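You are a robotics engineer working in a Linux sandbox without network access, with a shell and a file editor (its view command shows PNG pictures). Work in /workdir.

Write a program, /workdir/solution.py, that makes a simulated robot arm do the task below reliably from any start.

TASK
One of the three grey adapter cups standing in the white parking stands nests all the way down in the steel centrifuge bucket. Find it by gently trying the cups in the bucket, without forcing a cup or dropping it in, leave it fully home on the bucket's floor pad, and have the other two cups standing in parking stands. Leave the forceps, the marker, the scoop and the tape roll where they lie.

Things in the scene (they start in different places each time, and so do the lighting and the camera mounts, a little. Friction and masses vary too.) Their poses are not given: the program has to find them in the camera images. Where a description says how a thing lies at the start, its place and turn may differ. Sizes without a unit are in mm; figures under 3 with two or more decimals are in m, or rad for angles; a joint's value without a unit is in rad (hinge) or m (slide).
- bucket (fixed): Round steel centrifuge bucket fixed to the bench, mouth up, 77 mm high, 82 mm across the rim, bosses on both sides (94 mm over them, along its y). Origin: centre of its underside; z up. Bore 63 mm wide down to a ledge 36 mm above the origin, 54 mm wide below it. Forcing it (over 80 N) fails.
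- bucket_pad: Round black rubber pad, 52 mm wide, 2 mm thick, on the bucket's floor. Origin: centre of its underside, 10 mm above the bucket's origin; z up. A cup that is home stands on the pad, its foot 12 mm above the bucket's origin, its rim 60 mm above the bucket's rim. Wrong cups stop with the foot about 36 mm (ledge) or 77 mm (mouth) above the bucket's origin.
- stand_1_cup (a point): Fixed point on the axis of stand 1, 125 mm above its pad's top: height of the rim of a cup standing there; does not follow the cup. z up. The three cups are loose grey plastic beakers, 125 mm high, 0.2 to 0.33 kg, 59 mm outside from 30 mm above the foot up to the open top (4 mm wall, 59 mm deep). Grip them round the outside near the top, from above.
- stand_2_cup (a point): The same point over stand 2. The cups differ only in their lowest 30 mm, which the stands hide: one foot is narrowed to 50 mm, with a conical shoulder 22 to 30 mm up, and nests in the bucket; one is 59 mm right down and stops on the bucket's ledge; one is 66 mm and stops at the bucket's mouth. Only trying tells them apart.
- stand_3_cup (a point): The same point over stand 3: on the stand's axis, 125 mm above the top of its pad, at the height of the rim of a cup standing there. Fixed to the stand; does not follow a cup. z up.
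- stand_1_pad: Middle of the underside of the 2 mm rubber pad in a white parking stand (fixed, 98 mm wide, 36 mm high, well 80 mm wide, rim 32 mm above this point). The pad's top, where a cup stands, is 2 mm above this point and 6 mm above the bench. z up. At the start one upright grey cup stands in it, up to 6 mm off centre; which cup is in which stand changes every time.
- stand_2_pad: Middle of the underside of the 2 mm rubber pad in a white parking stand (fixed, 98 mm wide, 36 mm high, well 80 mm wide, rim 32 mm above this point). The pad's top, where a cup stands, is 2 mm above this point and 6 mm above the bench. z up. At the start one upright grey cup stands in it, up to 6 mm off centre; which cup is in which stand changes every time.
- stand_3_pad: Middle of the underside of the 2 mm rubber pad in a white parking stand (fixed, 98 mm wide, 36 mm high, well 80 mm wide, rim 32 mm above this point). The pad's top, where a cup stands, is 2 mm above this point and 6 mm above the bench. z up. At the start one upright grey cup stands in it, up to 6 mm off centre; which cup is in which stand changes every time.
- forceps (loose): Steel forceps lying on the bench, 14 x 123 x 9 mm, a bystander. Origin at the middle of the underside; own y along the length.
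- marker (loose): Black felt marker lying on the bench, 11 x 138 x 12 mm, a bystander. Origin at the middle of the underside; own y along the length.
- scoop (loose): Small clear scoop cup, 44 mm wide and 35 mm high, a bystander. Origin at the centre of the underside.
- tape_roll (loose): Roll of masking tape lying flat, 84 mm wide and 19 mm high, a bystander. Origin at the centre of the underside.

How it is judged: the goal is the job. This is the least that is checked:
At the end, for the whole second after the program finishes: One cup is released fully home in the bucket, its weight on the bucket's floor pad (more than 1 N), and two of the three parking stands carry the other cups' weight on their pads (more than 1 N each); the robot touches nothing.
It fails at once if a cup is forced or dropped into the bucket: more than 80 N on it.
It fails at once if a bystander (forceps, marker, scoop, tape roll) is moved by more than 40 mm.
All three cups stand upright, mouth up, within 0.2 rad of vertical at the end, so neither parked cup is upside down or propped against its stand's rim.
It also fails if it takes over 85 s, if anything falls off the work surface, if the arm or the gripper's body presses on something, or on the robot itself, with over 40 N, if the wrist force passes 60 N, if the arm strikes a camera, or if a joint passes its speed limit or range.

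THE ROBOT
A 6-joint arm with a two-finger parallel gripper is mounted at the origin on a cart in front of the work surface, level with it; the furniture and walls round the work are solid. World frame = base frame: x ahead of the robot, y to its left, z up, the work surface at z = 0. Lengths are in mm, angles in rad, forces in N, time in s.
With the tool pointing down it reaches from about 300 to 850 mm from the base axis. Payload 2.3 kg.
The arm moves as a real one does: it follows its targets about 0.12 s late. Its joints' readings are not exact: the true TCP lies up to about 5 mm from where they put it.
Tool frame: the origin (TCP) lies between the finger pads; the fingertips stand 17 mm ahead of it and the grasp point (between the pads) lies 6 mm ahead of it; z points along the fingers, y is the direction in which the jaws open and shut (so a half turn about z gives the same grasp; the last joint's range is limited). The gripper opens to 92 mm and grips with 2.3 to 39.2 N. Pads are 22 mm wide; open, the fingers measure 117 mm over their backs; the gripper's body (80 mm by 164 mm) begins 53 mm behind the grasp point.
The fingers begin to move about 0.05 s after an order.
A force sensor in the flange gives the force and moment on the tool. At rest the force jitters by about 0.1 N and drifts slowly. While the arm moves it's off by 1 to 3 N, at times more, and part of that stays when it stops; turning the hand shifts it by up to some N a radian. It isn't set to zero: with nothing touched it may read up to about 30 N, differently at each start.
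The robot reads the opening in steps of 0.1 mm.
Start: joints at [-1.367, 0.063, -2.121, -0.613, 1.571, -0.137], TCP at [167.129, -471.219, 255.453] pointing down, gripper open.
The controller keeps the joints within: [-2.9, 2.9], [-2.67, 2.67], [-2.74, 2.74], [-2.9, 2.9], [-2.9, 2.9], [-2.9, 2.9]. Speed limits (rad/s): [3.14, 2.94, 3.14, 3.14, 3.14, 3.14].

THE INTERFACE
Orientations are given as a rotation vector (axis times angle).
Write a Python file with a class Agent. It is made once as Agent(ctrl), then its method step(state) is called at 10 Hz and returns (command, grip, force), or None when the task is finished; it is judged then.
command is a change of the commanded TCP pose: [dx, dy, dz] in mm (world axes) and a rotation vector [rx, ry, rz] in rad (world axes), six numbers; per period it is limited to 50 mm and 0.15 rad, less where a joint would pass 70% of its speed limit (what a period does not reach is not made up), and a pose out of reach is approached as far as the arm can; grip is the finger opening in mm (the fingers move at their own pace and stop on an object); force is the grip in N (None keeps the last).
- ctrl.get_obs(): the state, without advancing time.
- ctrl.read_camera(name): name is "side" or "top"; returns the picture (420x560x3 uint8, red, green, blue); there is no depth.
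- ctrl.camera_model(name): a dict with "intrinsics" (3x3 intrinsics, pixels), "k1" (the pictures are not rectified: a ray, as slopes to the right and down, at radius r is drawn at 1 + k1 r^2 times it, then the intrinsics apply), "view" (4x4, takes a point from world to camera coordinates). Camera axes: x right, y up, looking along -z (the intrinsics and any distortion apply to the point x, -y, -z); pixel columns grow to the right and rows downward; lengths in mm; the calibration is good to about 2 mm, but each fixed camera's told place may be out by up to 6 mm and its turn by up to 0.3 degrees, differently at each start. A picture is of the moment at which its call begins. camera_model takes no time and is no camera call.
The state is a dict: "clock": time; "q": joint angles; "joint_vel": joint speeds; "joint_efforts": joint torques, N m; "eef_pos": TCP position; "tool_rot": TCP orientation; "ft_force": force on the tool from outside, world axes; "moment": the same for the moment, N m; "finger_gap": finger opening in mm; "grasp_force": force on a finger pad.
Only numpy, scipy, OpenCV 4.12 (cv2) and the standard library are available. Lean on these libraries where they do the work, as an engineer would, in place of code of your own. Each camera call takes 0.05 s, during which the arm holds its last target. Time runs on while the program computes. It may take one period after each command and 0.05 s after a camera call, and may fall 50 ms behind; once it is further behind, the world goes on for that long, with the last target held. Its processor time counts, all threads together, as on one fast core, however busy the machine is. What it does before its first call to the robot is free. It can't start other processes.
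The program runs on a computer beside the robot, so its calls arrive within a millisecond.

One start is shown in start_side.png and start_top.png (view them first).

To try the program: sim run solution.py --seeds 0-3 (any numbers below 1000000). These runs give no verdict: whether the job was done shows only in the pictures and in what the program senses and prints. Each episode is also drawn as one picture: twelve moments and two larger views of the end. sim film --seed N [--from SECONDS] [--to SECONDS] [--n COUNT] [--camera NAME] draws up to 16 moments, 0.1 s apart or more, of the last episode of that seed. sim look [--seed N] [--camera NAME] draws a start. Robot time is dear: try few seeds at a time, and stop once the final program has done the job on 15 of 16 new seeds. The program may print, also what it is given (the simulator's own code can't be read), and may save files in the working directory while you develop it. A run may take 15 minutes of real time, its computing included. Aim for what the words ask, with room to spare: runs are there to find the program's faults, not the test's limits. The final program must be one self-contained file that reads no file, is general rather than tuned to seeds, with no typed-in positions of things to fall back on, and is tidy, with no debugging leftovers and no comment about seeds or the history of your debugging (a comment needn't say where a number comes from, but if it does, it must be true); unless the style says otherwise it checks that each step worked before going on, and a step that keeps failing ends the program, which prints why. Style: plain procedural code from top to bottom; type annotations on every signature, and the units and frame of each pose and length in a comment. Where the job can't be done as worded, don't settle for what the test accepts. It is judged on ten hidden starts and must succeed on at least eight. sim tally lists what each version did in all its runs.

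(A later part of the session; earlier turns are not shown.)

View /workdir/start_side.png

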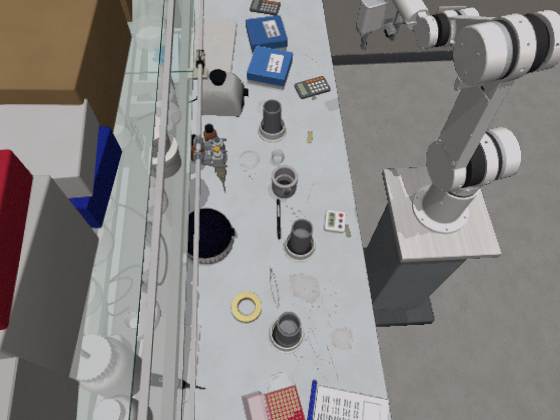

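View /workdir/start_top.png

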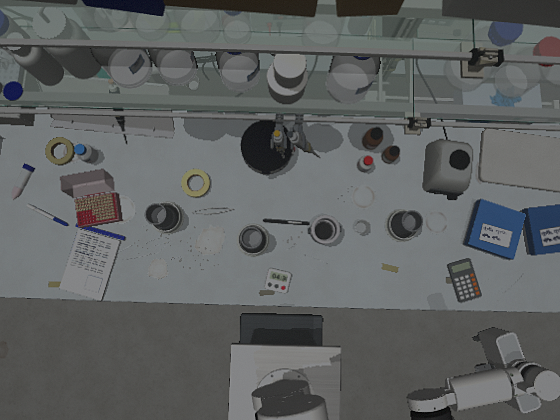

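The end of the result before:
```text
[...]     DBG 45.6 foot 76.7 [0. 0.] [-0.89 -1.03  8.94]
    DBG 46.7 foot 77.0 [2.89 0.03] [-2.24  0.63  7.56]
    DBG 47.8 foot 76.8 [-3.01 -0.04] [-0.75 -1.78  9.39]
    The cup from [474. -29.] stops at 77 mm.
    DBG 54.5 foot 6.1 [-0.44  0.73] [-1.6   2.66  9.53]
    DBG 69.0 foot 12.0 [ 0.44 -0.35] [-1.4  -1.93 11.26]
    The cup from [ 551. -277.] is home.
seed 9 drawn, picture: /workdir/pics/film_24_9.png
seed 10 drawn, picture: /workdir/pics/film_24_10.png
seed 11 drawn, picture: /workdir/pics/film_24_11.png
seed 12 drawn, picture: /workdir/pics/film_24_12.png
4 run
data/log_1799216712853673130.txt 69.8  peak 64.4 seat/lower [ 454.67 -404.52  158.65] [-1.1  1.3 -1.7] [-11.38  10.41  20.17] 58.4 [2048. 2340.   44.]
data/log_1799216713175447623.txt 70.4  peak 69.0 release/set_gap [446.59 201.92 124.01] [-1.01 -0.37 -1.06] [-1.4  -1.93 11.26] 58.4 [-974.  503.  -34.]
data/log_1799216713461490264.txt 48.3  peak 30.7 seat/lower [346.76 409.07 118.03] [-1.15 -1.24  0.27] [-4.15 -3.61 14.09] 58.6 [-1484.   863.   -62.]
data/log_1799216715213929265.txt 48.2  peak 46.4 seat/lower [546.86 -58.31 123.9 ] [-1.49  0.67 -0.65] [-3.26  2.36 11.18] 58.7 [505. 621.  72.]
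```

```bash
cd /workdir; f=$(ls data/log_*|head -1); awk '$1>52 && $1<69.9' $f | cut -c1-140
```

```text
52.1 seat/lower [492.79  63.06 118.16] [-1.62  0.18 -0.56] [-4.18  0.92 12.55] 58.4 [-273. 1213. -138.]
52.2 seat/lower [492.55  63.07 118.12] [-1.57  0.24 -0.37] [-2.98  0.94 11.43] 58.4 [-302.  972. -138.]
52.3 seat/lower [492.2   63.07 118.1 ] [-1.22  0.23 -0.35] [-0.14  1.08  7.28] 58.4 [-306.  369. -108.]
52.4 release/set_gap [491.98  63.06 118.13] [-1.    0.24 -0.38] [1.33 0.32 5.64] 58.4 [-331.   87.  -91.]
52.5 release/set_gap [491.64  63.07 117.96] [-0.66  0.23 -0.21] [0.66 0.25 3.35] 61.2 [-311.  199.  -94.]
52.6 release/set_gap [490.97  63.17 117.43] [0.01 0.13 0.32] [0.16 0.21 3.23] 72.6 [-316.  206. -115.]
52.7 release/set_gap [490.85  63.26 117.37] [0.14 0.04 0.38] [0.39 0.37 3.4 ] 85.5 [-325.  207. -101.]
52.8 release/rise/move [490.84  63.3  117.47] [0.14 0.   4.44] [0.4  0.61 3.32] 91.0 [-328.  217. -109.]
52.9 release/rise/move [490.42  63.31 117.56] [ 0.56 -0.01 19.42] [0.63 0.47 3.36] 91.7 [-338.  208. -108.]
53.0 release/rise/move [488.59  63.33 119.99] [ 2.39 -0.03 38.78] [0.42 0.61 0.94] 91.9 [-295.  178. -113.]
53.1 release/rise/move [487.73  63.34 131.86] [ 3.25 -0.04 41.98] [0.24 1.05 1.74] 91.9 [-319.  192.  -97.]
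53.2 release/rise/move [489.33  63.33 153.5 ] [ 1.65 -0.03 24.5 ] [-0.58  1.06  2.13] 91.9 [-311.  167. -127.]
53.3 pick/move [491.79  63.31 173.55] [-0.92  2.2   4.45] [0.15 0.9  2.78] 91.9 [-292.  151. -130.]
53.4 pick/move [492.29  63.66 181.05] [-1.9  11.23 -3.05] [0.17 0.24 3.08] 91.9 [-311.  186. -115.]
53.5 pick/move [490.54  66.36 178.42] [-1.22 29.07 -0.42] [0.66 1.03 3.56] 91.9 [-363.  210. -123.]
53.6 pick/move [489.02  75.68 175.59] [-1.36 51.45  2.41] [ 0.39 -0.3   1.91] 91.9 [-355.  164. -116.]
53.7 pick/move [488.33  95.23 175.57] [-2.69 70.76  2.43] [-0.28 -0.69  0.26] 91.9 [-334.  170.  -93.]
53.8 pick/move [487.04 125.2  176.02] [-3.53 81.87  1.98] [0.51 0.52 2.56] 91.9 [-345.  180. -104.]
53.9 pick/move [485.13 162.63 176.12] [-3.65 83.31  1.88] [-0.69 -0.22  2.12] 91.9 [-312.  157. -115.]
54.0 pick/move [483.03 202.99 176.04] [-3.2  74.65  1.96] [ 0.06 -0.25  2.7 ] 91.9 [-287.  179. -107.]
54.1 pick/move [481.01 241.63 175.9 ] [-2.24 56.54  2.1 ] [0.99 0.45 2.5 ] 91.9 [-275.  190. -104.]
54.2 pick/move [479.28 273.84 175.69] [-1.01 33.71  2.31] [0.68 1.83 2.74] 91.9 [-258.  186. -114.]
54.3 pick/move [478.04 295.79 175.44] [ 0.13 13.97  2.56] [0.18 1.39 3.19] 91.9 [-241.  185. -113.]
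54.4 pick/settle [477.44 306.43 175.59] [0.72 3.34 2.41] [-0.06  0.44  2.67] 91.9 [-238.  186.  -96.]
54.5 pick/settle [477.47 308.99 176.39] [0.69 0.77 1.61] [-0.3  -0.03  2.63] 91.9 [-281.  170. -108.]
54.6 pick/settle [477.5  309.   176.69] [0.66 0.76 1.31] [-0.28 -0.19  2.46] 91.9 [-293.  165.  -97.]
54.7 pick/settle [477.73 309.1  177.22] [0.43 0.67 0.78] [-0.1   0.22  2.25] 91.9 [-298.  168. -121.]
54.8 pick/settle [478.11 309.27 177.71] [0.05 0.5  0.29] [-0.66  0.71  2.21] 91.9 [-297.  158. -146.]
54.9 pick/settle [478.29 309.35 177.9 ] [-0.12  0.42  0.1 ] [-0.34  0.89  2.63] 91.9 [-299.  164. -137.]
55.0 pick/settle [478.34 309.37 177.96] [-0.18  0.4   0.04] [-0.48  0.59  2.39] 91.9 [-299.  181. -136.]
55.1 pick/move [478.39 309.39 178.01] [-0.02  0.03 -4.15] [0. 0. 0.] 91.9 [-297.  163. -134.]
55.2 pick/move [478.38 309.52 177.92] [ -0.06  -0.01 -19.06] [-0.16 -0.45  0.21] 91.9 [-307.  197. -113.]
55.3 pick/move [480.05 310.6  176.25] [ -1.82  -0.95 -39.1 ] [0.08 0.35 1.34] 91.9 [-333.  185. -137.]
55.4 pick/move [480.67 311.12 163.93] [ -2.49  -1.38 -41.78] [0.41 0.28 1.16] 91.9 [-307.  180. -136.]
55.5 pick/move [479.34 310.6  142.24] [ -1.17  -0.83 -24.24] [ 0.69 -0.19  0.13] 91.9 [-295.  197.  -90.]
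55.6 pick/settle [477.16 309.58 122.8 ] [ 1.    0.19 -4.8 ] [0.44 0.1  0.23] 91.9 [-337.  207. -132.]
55.7 pick/settle [476.74 309.41 115.57] [1.42 0.36 2.43] [-0.43  0.49 -0.31] 91.9 [-333.  178. -147.]
55.8 pick/settle [477.95 310.09 117.56] [ 0.21 -0.32  0.44] [-0.24  0.14  0.05] 91.9 [-300.  171. -124.]
55.9 pick/settle [478.63 310.49 119.73] [-0.46 -0.72 -1.73] [0.42 0.08 0.84] 91.9 [-326.  198. -115.]
56.0 pick/settle [478.71 310.54 119.99] [-0.54 -0.78 -1.99] [0.41 0.08 0.81] 91.9 [-312.  194. -124.]
56.1 pick/settle [478.66 310.52 119.81] [-0.49 -0.75 -1.81] [ 0.6  -0.14  0.99] 91.9 [-331.  203. -118.]
56.2 pick/settle [478.5  310.45 119.2 ] [-0.34 -0.68 -1.2 ] [0.92 0.05 0.53] 91.9 [-323.  190. -111.]
56.3 pick/settle [478.32 310.35 118.61] [-0.16 -0.59 -0.61] [0.99 0.11 0.19] 91.9 [-312.  194. -111.]
56.4 pick/settle [478.1  310.25 118.22] [ 0.06 -0.48 -0.22] [0.93 0.07 0.02] 91.9 [-302.  188. -110.]
56.5 pick/settle [478.05 310.22 118.1 ] [ 0.12 -0.45 -0.1 ] [1.04 0.06 0.12] 91.9 [-316.  190. -110.]
56.6 pick/press_fingers [478.04 310.22 118.07] [0. 0. 0.] [0. 0. 0.] 91.9 [-311.  180. -116.]
56.7 pick/press_fingers [478.04 310.2  118.04] [0.   0.02 0.03] [0.02 0.   0.11] 88.9 [-315.  192. -122.]
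56.8 pick/press_fingers [478.03 310.2  118.02] [0.01 0.02 0.06] [0.06 0.03 0.29] 77.6 [-316.  190. -115.]
56.9 pick/press_fingers [478.03 310.2  118.  ] [0.01 0.02 0.07] [0.36 0.21 0.27] 64.8 [-315.  191. -124.]
57.0 pick/press_fingers [478.05 310.15 117.99] [-0.01  0.07  0.08] [ 0.15 -0.26  0.46] 58.6 [-345.  194. -113.]
57.1 pick/press_fingers [478.05 310.15 117.99] [-0.01  0.07  0.08] [ 0.05 -0.22  0.38] 58.6 [-344.  207. -110.]
57.2 pick/press_fingers [478.04 310.13 117.99] [0.   0.08 0.08] [ 0.21 -0.53  0.73] 58.4 [-367.  185. -108.]
57.3 pick/rise/move [478.03 310.13 117.99] [0.01 0.08 2.03] [ 0.19 -0.26  1.13] 58.4 [-359.  167. -110.]
57.4 pick/rise/move [478.02 310.13 118.  ] [ 0.01  0.09 10.3 ] [ 0.43 -0.19 -0.02] 58.4 [-334.  153. -108.]
57.5 pick/rise/move [476.94 309.61 118.3 ] [ 1.1   0.61 28.11] [ 0.48 -0.03 -2.97] 58.4 [-295.  215.  -96.]
57.6 pick/rise/move [475.23 308.77 124.17] [ 2.81  1.45 50.2 ] [-0.   -0.61 -4.08] 58.4 [-299.  203.  -95.]
57.7 pick/rise/move [475.08 308.69 140.82] [ 2.96  1.52 65.89] [-0.54  0.02 -3.5 ] 58.4 [-307.  169. -118.]
57.8 pick/rise/move [475.69 309.   167.75] [ 2.35  1.22 66.91] [-0.68 -0.48 -3.63] 58.4 [-282.  180. -116.]
57.9 pick/rise/move [476.9  309.59 201.07] [ 1.14  0.62 51.7 ] [-0.98  0.29 -2.71] 58.4 [-301.  183. -121.]
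58.0 pick/rise/move [478.2  310.23 232.28] [-0.17 -0.02 28.78] [ 0.05  0.19 -2.12] 58.4 [-277.  178. -101.]
58.1 pick/rise/move [478.81 310.53 253.29] [-0.77 -0.31  9.71] [ 0.29  0.62 -1.05] 58.4 [-323.  204. -124.]
58.2 seat/move [478.56 310.41 262.36] [-0.6  -2.59  0.64] [-0.02  0.44 -2.53] 58.4 [-304.  185. -130.]
58.3 seat/move [477.64 309.95 262.7 ] [ -0.02 -12.32   0.3 ] [ 0.32 -0.25 -3.24] 58.4 [-329.  214. -103.]
58.4 seat/move [477.45 307.67 261.63] [ -0.56 -32.37   1.37] [-0.23  0.82 -2.16] 58.4 [-208.  168. -126.]
58.5 seat/move [476.97 297.29 260.37] [ -1.22 -56.42   2.63] [ 0.1   0.46 -3.  ] 58.4 [-153.  207.  -97.]
58.6 seat/move [476.44 275.5  260.58] [ -2.07 -76.86   2.42] [-0.52  1.32 -3.76] 58.4 [-153.  157. -133.]
58.7 seat/move [475.37 242.54 261.01] [ -2.48 -88.53   1.99] [-0.78  1.54 -2.32] 58.4 [-205.  184. -127.]
58.8 seat/move [473.86 201.61 261.36] [ -2.43 -92.23   1.64] [-0.95  0.23 -2.03] 58.4 [-277.  202. -114.]
58.9 seat/move [472.2  157.45 261.73] [ -2.24 -92.69   1.27] [-0.62 -0.26 -2.34] 58.4 [-332.  212. -130.]
59.0 seat/move [470.71 112.86 262.08] [ -2.22 -92.73   0.92] [-0.77  0.35 -2.86] 58.4 [-305.  202. -115.]
59.1 seat/move [469.29  68.37 262.24] [ -2.27 -92.87   0.76] [ 0.25  0.89 -3.71] 58.4 [-308.  186. -126.]
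59.2 seat/move [467.9   23.95 262.35] [ -2.34 -93.08   0.65] [-0.14  0.39 -3.66] 58.4 [-304.  199. -136.]
59.3 seat/move [466.45 -20.48 262.4 ] [ -2.36 -93.28   0.6 ] [-0.79 -0.   -2.42] 58.4 [-311.  166. -131.]
59.4 seat/move [464.07 -64.67 261.78] [ -1.45 -93.73   1.22] [-0.84  0.29 -2.33] 58.4 [-298.  195. -126.]
59.5 seat/move [ 462.34 -108.92  261.65] [ -1.19 -94.1    1.35] [-0.03  0.92 -2.81] 58.4 [-304.  199. -132.]
59.6 seat/move [ 461.12 -153.4   261.83] [ -1.44 -94.25   1.17] [ 0.7   0.98 -2.64] 58.4 [-321.  214. -133.]
59.7 seat/move [ 460.09 -198.09  262.21] [ -1.88 -94.2    0.79] [-0.09  0.69 -2.04] 58.4 [-346.  192. -144.]
59.8 seat/move [ 458.67 -242.61  262.15] [ -1.85 -91.9    0.85] [-0.11  0.86 -2.18] 58.4 [-321.  219. -122.]
59.9 seat/move [ 457.22 -286.85  262.01] [ -1.53 -82.1    0.99] [-0.43 -0.51 -3.07] 58.4 [-324.  197. -123.]
60.0 seat/move [ 455.87 -328.82  261.82] [ -0.92 -62.45   1.18] [ 0.58  0.47 -2.8 ] 58.4 [-381.  212. -114.]
60.1 seat/move [ 454.7  -363.97  261.46] [ -0.08 -37.49   1.54] [-1.44 -0.67 -2.32] 58.4 [-459.  200. -135.]
60.2 seat/move [ 453.79 -387.93  261.  ] [  0.75 -15.93   2.  ] [ 0.54 -0.86 -2.27] 58.4 [-459.  208. -120.]
60.3 seat/move [ 453.27 -399.77  260.8 ] [ 1.27 -4.09 -2.57] [-0.1  -0.54 -2.26] 58.4 [-440.  226. -132.]
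60.4 seat/move [ 453.49 -402.66  261.15] [  1.05  -1.19 -20.17] [-0.13  0.31 -2.47] 58.4 [-349.  196. -127.]
60.5 seat/move [ 454.74 -403.98  259.55] [ -0.2    0.12 -43.53] [-0.43  0.81 -0.68] 58.4 [-352.  191. -134.]
60.6 seat/move [ 455.61 -404.95  246.62] [ -1.07   1.1  -47.86] [-0.03 -1.14 -0.88] 58.4 [-329.  202. -114.]
60.7 seat/move [ 454.65 -403.88  221.93] [ -0.11   0.03 -27.93] [-0.09  0.84 -2.1 ] 58.4 [-312.  211. -116.]
60.8 seat/settle [ 452.89 -401.94  199.56] [ 1.64 -1.92 -5.56] [-0.74 -0.26 -4.44] 58.4 [-309.  230. -119.]
60.9 seat/settle [ 452.74 -401.77  191.24] [ 1.79 -2.09  2.76] [-0.85  0.38 -3.72] 58.4 [-292.  222. -129.]
61.0 seat/settle [ 453.91 -403.07  193.19] [ 0.63 -0.79  0.81] [-0.87 -0.14 -2.4 ] 58.4 [-311.  196. -132.]
61.1 seat/settle [ 454.61 -403.84  195.35] [-0.07 -0.02 -1.35] [ 0.37 -0.42 -2.41] 58.4 [-302.  199. -105.]
61.2 seat/settle [ 454.72 -403.97  195.61] [-0.18  0.11 -1.61] [ 0.38 -0.02 -2.75] 58.4 [-296.  196. -108.]
61.3 seat/settle [ 454.71 -403.96  195.5 ] [-0.17  0.1  -1.5 ] [ 0.29  0.08 -2.7 ] 58.4 [-298.  216. -105.]
61.4 seat/settle [ 454.66 -403.9   194.93] [-0.12  0.04 -0.93] [ 0.33 -0.22 -2.68] 58.4 [-301.  217.  -97.]
61.5 seat/settle [ 454.6  -403.83  194.34] [-0.06 -0.02 -0.34] [ 0.   -0.39 -2.57] 58.4 [-306.  216. -100.]
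61.6 seat/settle [ 454.6  -403.79  194.05] [-0.06 -0.07 -0.05] [-0.16 -0.57 -2.65] 58.4 [-287.  202.  -98.]
61.7 seat/settle [ 454.64 -403.83  194.03] [-0.1  -0.02 -0.03] [-0.22 -0.55 -2.87] 58.4 [-298.  190.  -95.]
61.8 seat/lower [ 454.63 -403.83  194.01] [-0.09 -0.03 -2.01] [0. 0. 0.] 58.4 [-301.  191.  -98.]
61.9 seat/lower [ 454.76 -403.97  193.98] [-0.22  0.11 -2.58] [-0.21  0.22  0.41] 58.4 [-278.  201. -100.]
62.0 seat/lower [ 455.17 -404.43  193.35] [-0.63  0.57 -2.55] [-0.4   0.15  1.02] 58.4 [-318.  201. -117.]
62.1 seat/lower [ 454.98 -404.22  191.8 ] [-0.44  0.36 -1.6 ] [-0.71  0.56  0.19] 58.4 [-307.  188. -125.]
62.2 seat/lower [ 454.71 -403.91  190.74] [-0.17  0.05 -1.14] [-0.43  0.13  0.51] 58.4 [-296.  197. -121.]
62.3 seat/lower [ 454.58 -403.95  190.24] [-0.04  0.09 -1.24] [-0.49  0.77  0.37] 58.4 [-315.  200. -129.]
62.4 seat/lower [ 454.52 -404.04  189.72] [ 0.02  0.18 -1.32] [-1.02  0.6   0.38] 58.4 [-307.  188. -130.]
62.5 seat/lower [ 454.46 -404.02  189.04] [ 0.08  0.16 -1.24] [-0.45  0.85  0.59] 58.4 [-310.  201. -123.]
62.6 seat/lower [ 454.42 -403.97  188.34] [ 0.12  0.11 -1.14] [-0.66  0.52  0.73] 58.4 [-315.  209. -121.]
62.7 seat/lower [ 454.41 -403.96  187.71] [ 0.13  0.1  -1.11] [-0.31  0.67  0.74] 58.4 [-312.  205. -123.]
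62.8 seat/lower [ 454.41 -403.95  187.12] [ 0.13  0.1  -1.12] [0.1  0.5  0.83] 58.4 [-316.  216. -101.]
62.9 seat/lower [ 454.4  -403.95  186.52] [ 0.14  0.1  -1.12] [0.51 0.86 0.54] 58.4 [-309.  225.  -92.]
63.0 seat/lower [ 454.4  -403.95  185.91] [ 0.14  0.09 -2.71] [0.34 0.55 0.65] 58.4 [-305.  223.  -94.]
63.1 seat/lower [ 454.46 -404.02  185.25] [ 0.08  0.16 -4.25] [-0.25  0.77  0.46] 58.4 [-313.  218. -116.]
63.2 seat/lower [ 454.52 -404.09  183.59] [ 0.02  0.23 -4.79] [-0.35  0.62  0.67] 58.4 [-305.  208. -110.]
63.3 seat/lower [ 454.37 -403.92  180.93] [ 0.17  0.06 -4.33] [-0.18  0.78  0.9 ] 58.4 [-316.  216.  -99.]
63.4 seat/lower [ 454.3  -403.84  178.45] [ 0.24 -0.02 -4.05] [-0.31  1.    0.46] 58.4 [-318.  212. -120.]
63.5 seat/lower [ 454.35 -403.9   176.38] [ 0.19  0.04 -4.18] [0.41 1.21 0.49] 58.4 [-324.  219. -122.]
63.6 seat/lower [ 454.4  -403.95  174.35] [ 0.14  0.09 -4.35] [-0.06  1.23  0.97] 58.4 [-334.  218. -127.]
63.7 seat/lower [ 454.4  -403.95  172.2 ] [ 0.14  0.09 -4.4 ] [-0.09  1.38  1.01] 58.4 [-320.  220. -120.]
63.8 seat/lower [ 454.39 -403.94  169.98] [ 0.15  0.08 -4.38] [-0.76  0.9   1.1 ] 58.4 [-323.  212. -129.]
63.9 seat/lower [ 454.39 -403.94  167.78] [ 0.15  0.08 -4.38] [-0.39  1.12  1.42] 58.4 [-338.  230. -114.]
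64.0 seat/lower [ 454.39 -403.94  165.59] [ 0.14  0.09 -4.39] [-0.52  0.31  1.56] 58.4 [-314.  219. -110.]
64.1 seat/lower [ 454.4  -403.95  163.39] [ 0.14  0.09 -4.39] [-0.23  0.68  1.05] 58.4 [-315.  213. -111.]
64.2 seat/lower [ 454.4  -403.95  161.2 ] [ 0.14  0.09 -4.4 ] [-0.22  0.75  1.05] 58.4 [-297.  228. -109.]
64.3 seat/lower [ 454.16 -404.13  159.07] [-0.16  0.51 -2.27] [-5.82  2.55  6.78] 58.4 [ 122. 1290. -124.]
64.4 seat/lower [ 454.67 -404.52  158.65] [-1.1  1.3 -1.7] [-11.38  10.41  20.17] 58.4 [2048. 2340.   44.]
64.5 seat/lower [ 454.57 -404.47  158.57] [-1.47  1.62 -1.47] [-11.02   8.8   20.66] 58.4 [1578. 2287.   -7.]
64.6 seat/lower [ 454.14 -404.35  158.48] [-1.54  1.84 -1.23] [-7.88  5.34 15.83] 58.4 [ 619. 1631.  -83.]
64.7 seat/lower [ 453.58 -404.22  158.39] [-1.31  1.83 -0.99] [-4.1   1.59 10.55] 58.4 [-282.  917. -127.]
64.8 seat/lower [ 453.08 -404.04  158.32] [-0.84  1.65 -0.92] [-1.62 -0.54  7.08] 58.4 [-750.  392. -188.]
64.9 seat/lower [ 452.37 -402.96  157.16] [-0.12  0.57 -1.96] [0.33 0.9  0.7 ] 58.4 [-293.  225.  -96.]
65.0 seat/lower [ 451.77 -402.29  156.29] [ 0.48 -0.1  -3.29] [-0.19  1.01  1.04] 58.4 [-309.  199. -123.]
65.1 seat/lower [ 451.87 -402.41  155.45] [ 0.38  0.02 -4.45] [-0.71  1.27  0.96] 58.4 [-323.  200. -136.]
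65.2 seat/lower [ 452.   -402.55  153.27] [ 0.25  0.16 -2.87] [-0.57  0.9   1.12] 58.4 [-315.  187. -128.]
65.3 seat/lower [ 451.79 -402.32  150.65] [ 0.46 -0.07 -0.85] [-0.65  0.52  0.78] 58.4 [-312.  218. -109.]
65.4 seat/lower [ 451.77 -402.26  149.54] [ 0.48 -0.13 -0.34] [-0.19  0.69  0.78] 58.4 [-310.  222. -107.]
65.5 seat/lower [ 452.01 -402.52  149.63] [ 0.24  0.13 -1.03] [-0.48  0.81  0.97] 58.4 [-323.  209. -126.]
65.6 seat/lower [ 452.12 -402.64  149.41] [ 0.13  0.25 -1.41] [-0.4   1.    0.66] 58.4 [-315.  200. -113.]
65.7 seat/lower [ 452.07 -402.59  148.69] [ 0.18  0.2  -1.29] [-0.16  0.64  0.63] 58.4 [-317.  206. -117.]
65.8 seat/lower [ 452.02 -402.53  147.91] [ 0.23  0.14 -1.11] [-0.09  0.73  0.71] 58.4 [-307.  213. -101.]
65.9 seat/lower [ 452.02 -402.54  147.28] [ 0.23  0.14 -1.08] [-0.26  0.68  0.63] 58.4 [-300.  219. -112.]
66.0 seat/lower [ 452.03 -402.55  146.7 ] [ 0.21  0.16 -1.1 ] [-0.49  0.41  0.61] 58.4 [-304.  221. -109.]
66.1 seat/lower [ 452.04 -402.55  146.11] [ 0.21  0.16 -1.11] [0.01 0.68 1.15] 58.4 [-324.  229. -112.]
66.2 seat/lower [ 452.04 -402.55  145.51] [ 0.21  0.16 -1.11] [-0.09  1.04  1.42] 58.4 [-334.  227. -115.]
66.3 seat/lower [ 452.03 -402.55  144.9 ] [ 0.22  0.16 -2.7 ] [-0.14  1.13  1.45] 58.4 [-339.  230. -124.]
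66.4 seat/lower [ 452.1  -402.62  144.24] [ 0.15  0.23 -4.24] [-0.24  0.75  1.02] 58.4 [-329.  214. -123.]
66.5 seat/lower [ 452.17 -402.7   142.6 ] [ 0.08  0.31 -4.8 ] [0.33 0.8  0.76] 58.4 [-323.  205. -111.]
66.6 seat/lower [ 452.01 -402.53  139.93] [ 0.23  0.14 -4.33] [-0.35  0.14  1.21] 58.4 [-317.  210. -116.]
66.7 seat/lower [ 451.94 -402.44  137.45] [ 0.31  0.05 -4.05] [-0.18  0.68  0.4 ] 58.4 [-309.  207. -108.]
66.8 seat/lower [ 451.98 -402.49  135.37] [ 0.26  0.1  -4.17] [-0.01  1.25  0.89] 58.4 [-324.  217. -112.]
66.9 seat/lower [ 452.04 -402.55  133.34] [ 0.21  0.16 -4.34] [0.1  0.58 0.38] 58.4 [-301.  204.  -96.]
67.0 seat/lower [ 452.04 -402.56  131.2 ] [ 0.21  0.17 -4.2 ] [0.26 0.88 0.69] 58.4 [-319.  228. -103.]
67.1 seat/lower [ 452.03 -402.54  128.99] [ 0.22  0.15 -2.59] [0.18 0.77 0.18] 58.4 [-305.  206. -119.]
67.2 seat/lower [ 451.96 -402.47  126.96] [ 0.29  0.08 -1.16] [0.07 0.94 0.57] 58.4 [-323.  212. -120.]
67.3 seat/lower [ 451.92 -402.42  125.94] [ 0.33  0.03 -0.74] [-0.07  1.23  0.65] 58.4 [-320.  232. -119.]
67.4 seat/lower [ 452.07 -402.58  125.79] [ 0.18  0.19 -1.19] [-0.34  1.06  1.22] 58.4 [-317.  212. -119.]
67.5 seat/lower [ 452.13 -402.66  125.43] [ 0.12  0.27 -1.43] [-0.31  0.64  0.98] 58.4 [-316.  220. -119.]
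67.6 seat/lower [ 452.08 -402.61  124.71] [ 0.16  0.22 -1.31] [-0.49  0.75  0.75] 58.4 [-311.  220. -112.]
67.7 seat/lower [ 452.08 -402.6   124.02] [ 0.16  0.21 -0.87] [-0.97  1.27  3.79] 58.4 [-123.  326. -110.]
67.8 seat/lower [ 452.45 -402.64  124.  ] [-0.39  0.55 -0.85] [-2.26  3.68  8.67] 58.4 [670. 711. -60.]
67.9 seat/lower [ 452.58 -402.63  124.  ] [-0.79  0.89 -0.85] [-3.2   4.13  9.29] 58.4 [823. 824. -49.]
68.0 seat/lower [ 452.53 -402.56  123.99] [-1.01  1.16 -0.69] [-3.19  3.93 10.76] 58.4 [687. 812. -64.]
68.1 seat/lower [ 452.44 -402.49  123.98] [-1.19  1.31 -0.53] [-3.37  2.91 11.85] 58.4 [512. 759. -88.]
68.2 seat/lower [ 452.16 -402.34  124.  ] [-0.99  1.19 -0.55] [-2.1   0.62  8.14] 58.4 [-230.  479. -127.]
68.3 seat/lower [ 451.83 -402.19  124.02] [-0.72  0.95 -0.57] [-1.28 -2.05  6.64] 58.4 [-909.  194. -157.]
68.4 release/set_gap [ 451.65 -402.08  124.04] [-0.53  0.83 -0.59] [-0.32 -2.66  5.99] 58.4 [-1190.    64.  -153.]
68.5 release/set_gap [ 451.55 -401.62  123.73] [-0.44  0.38 -0.28] [-0.31 -0.08  3.66] 61.2 [-405.  177. -123.]
68.6 release/set_gap [ 450.93 -400.83  122.83] [ 0.19 -0.41  0.62] [-0.4   0.64  3.28] 72.6 [-313.  194. -122.]
68.7 release/set_gap [ 450.83 -400.71  122.68] [ 0.29 -0.54  0.77] [-0.67  0.53  3.64] 85.5 [-308.  190. -113.]
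68.8 release/rise/move [ 450.8  -400.67  122.64] [ 0.32 -0.57  4.58] [-0.43  0.55  3.51] 91.0 [-318.  193. -118.]
68.9 release/rise/move [ 450.57 -400.43  122.66] [ 0.55 -0.82 18.19] [-0.06  0.85  3.47] 91.7 [-327.  207. -111.]
69.0 release/rise/move [ 449.68 -399.44  125.07] [ 1.44 -1.81 35.52] [-0.33  0.54  2.01] 91.9 [-279.  178. -103.]
69.1 release/rise/move [ 449.46 -399.19  136.52] [ 1.66 -2.06 37.71] [-0.49  1.65  1.9 ] 91.9 [-302.  155. -150.]
69.2 release/rise/move [ 450.38 -400.21  156.35] [ 0.73 -1.03 21.65] [-1.2   0.61  2.76] 91.9 [-300.  176. -124.]
69.3 settle [ 451.58 -401.55  174.11] [-0.47  0.3   3.89] [-1.67  0.3   3.44] 91.9 [-288.  173. -135.]
69.4 settle [ 451.83 -401.83  180.43] [-0.71  0.58 -2.43] [-0.06  0.41  2.99] 91.9 [-283.  171. -104.]
69.5 settle [ 451.13 -401.05  178.31] [-0.01 -0.2  -0.31] [0.14 0.85 3.51] 91.9 [-317.  215.  -96.]
69.6 settle [ 450.82 -400.71  176.39] [ 0.29 -0.54  1.61] [-0.26  0.35  3.37] 91.9 [-297.  183. -100.]
69.7 settle [ 450.8  -400.68  176.16] [ 0.32 -0.57  1.84] [-0.02 -0.09  3.49] 91.9 [-302.  198.  -90.]
69.8  [ 450.77 -400.7   176.18] [0. 0. 0.] [0. 0. 0.] 91.9 [-297.  192.  -99.]
```

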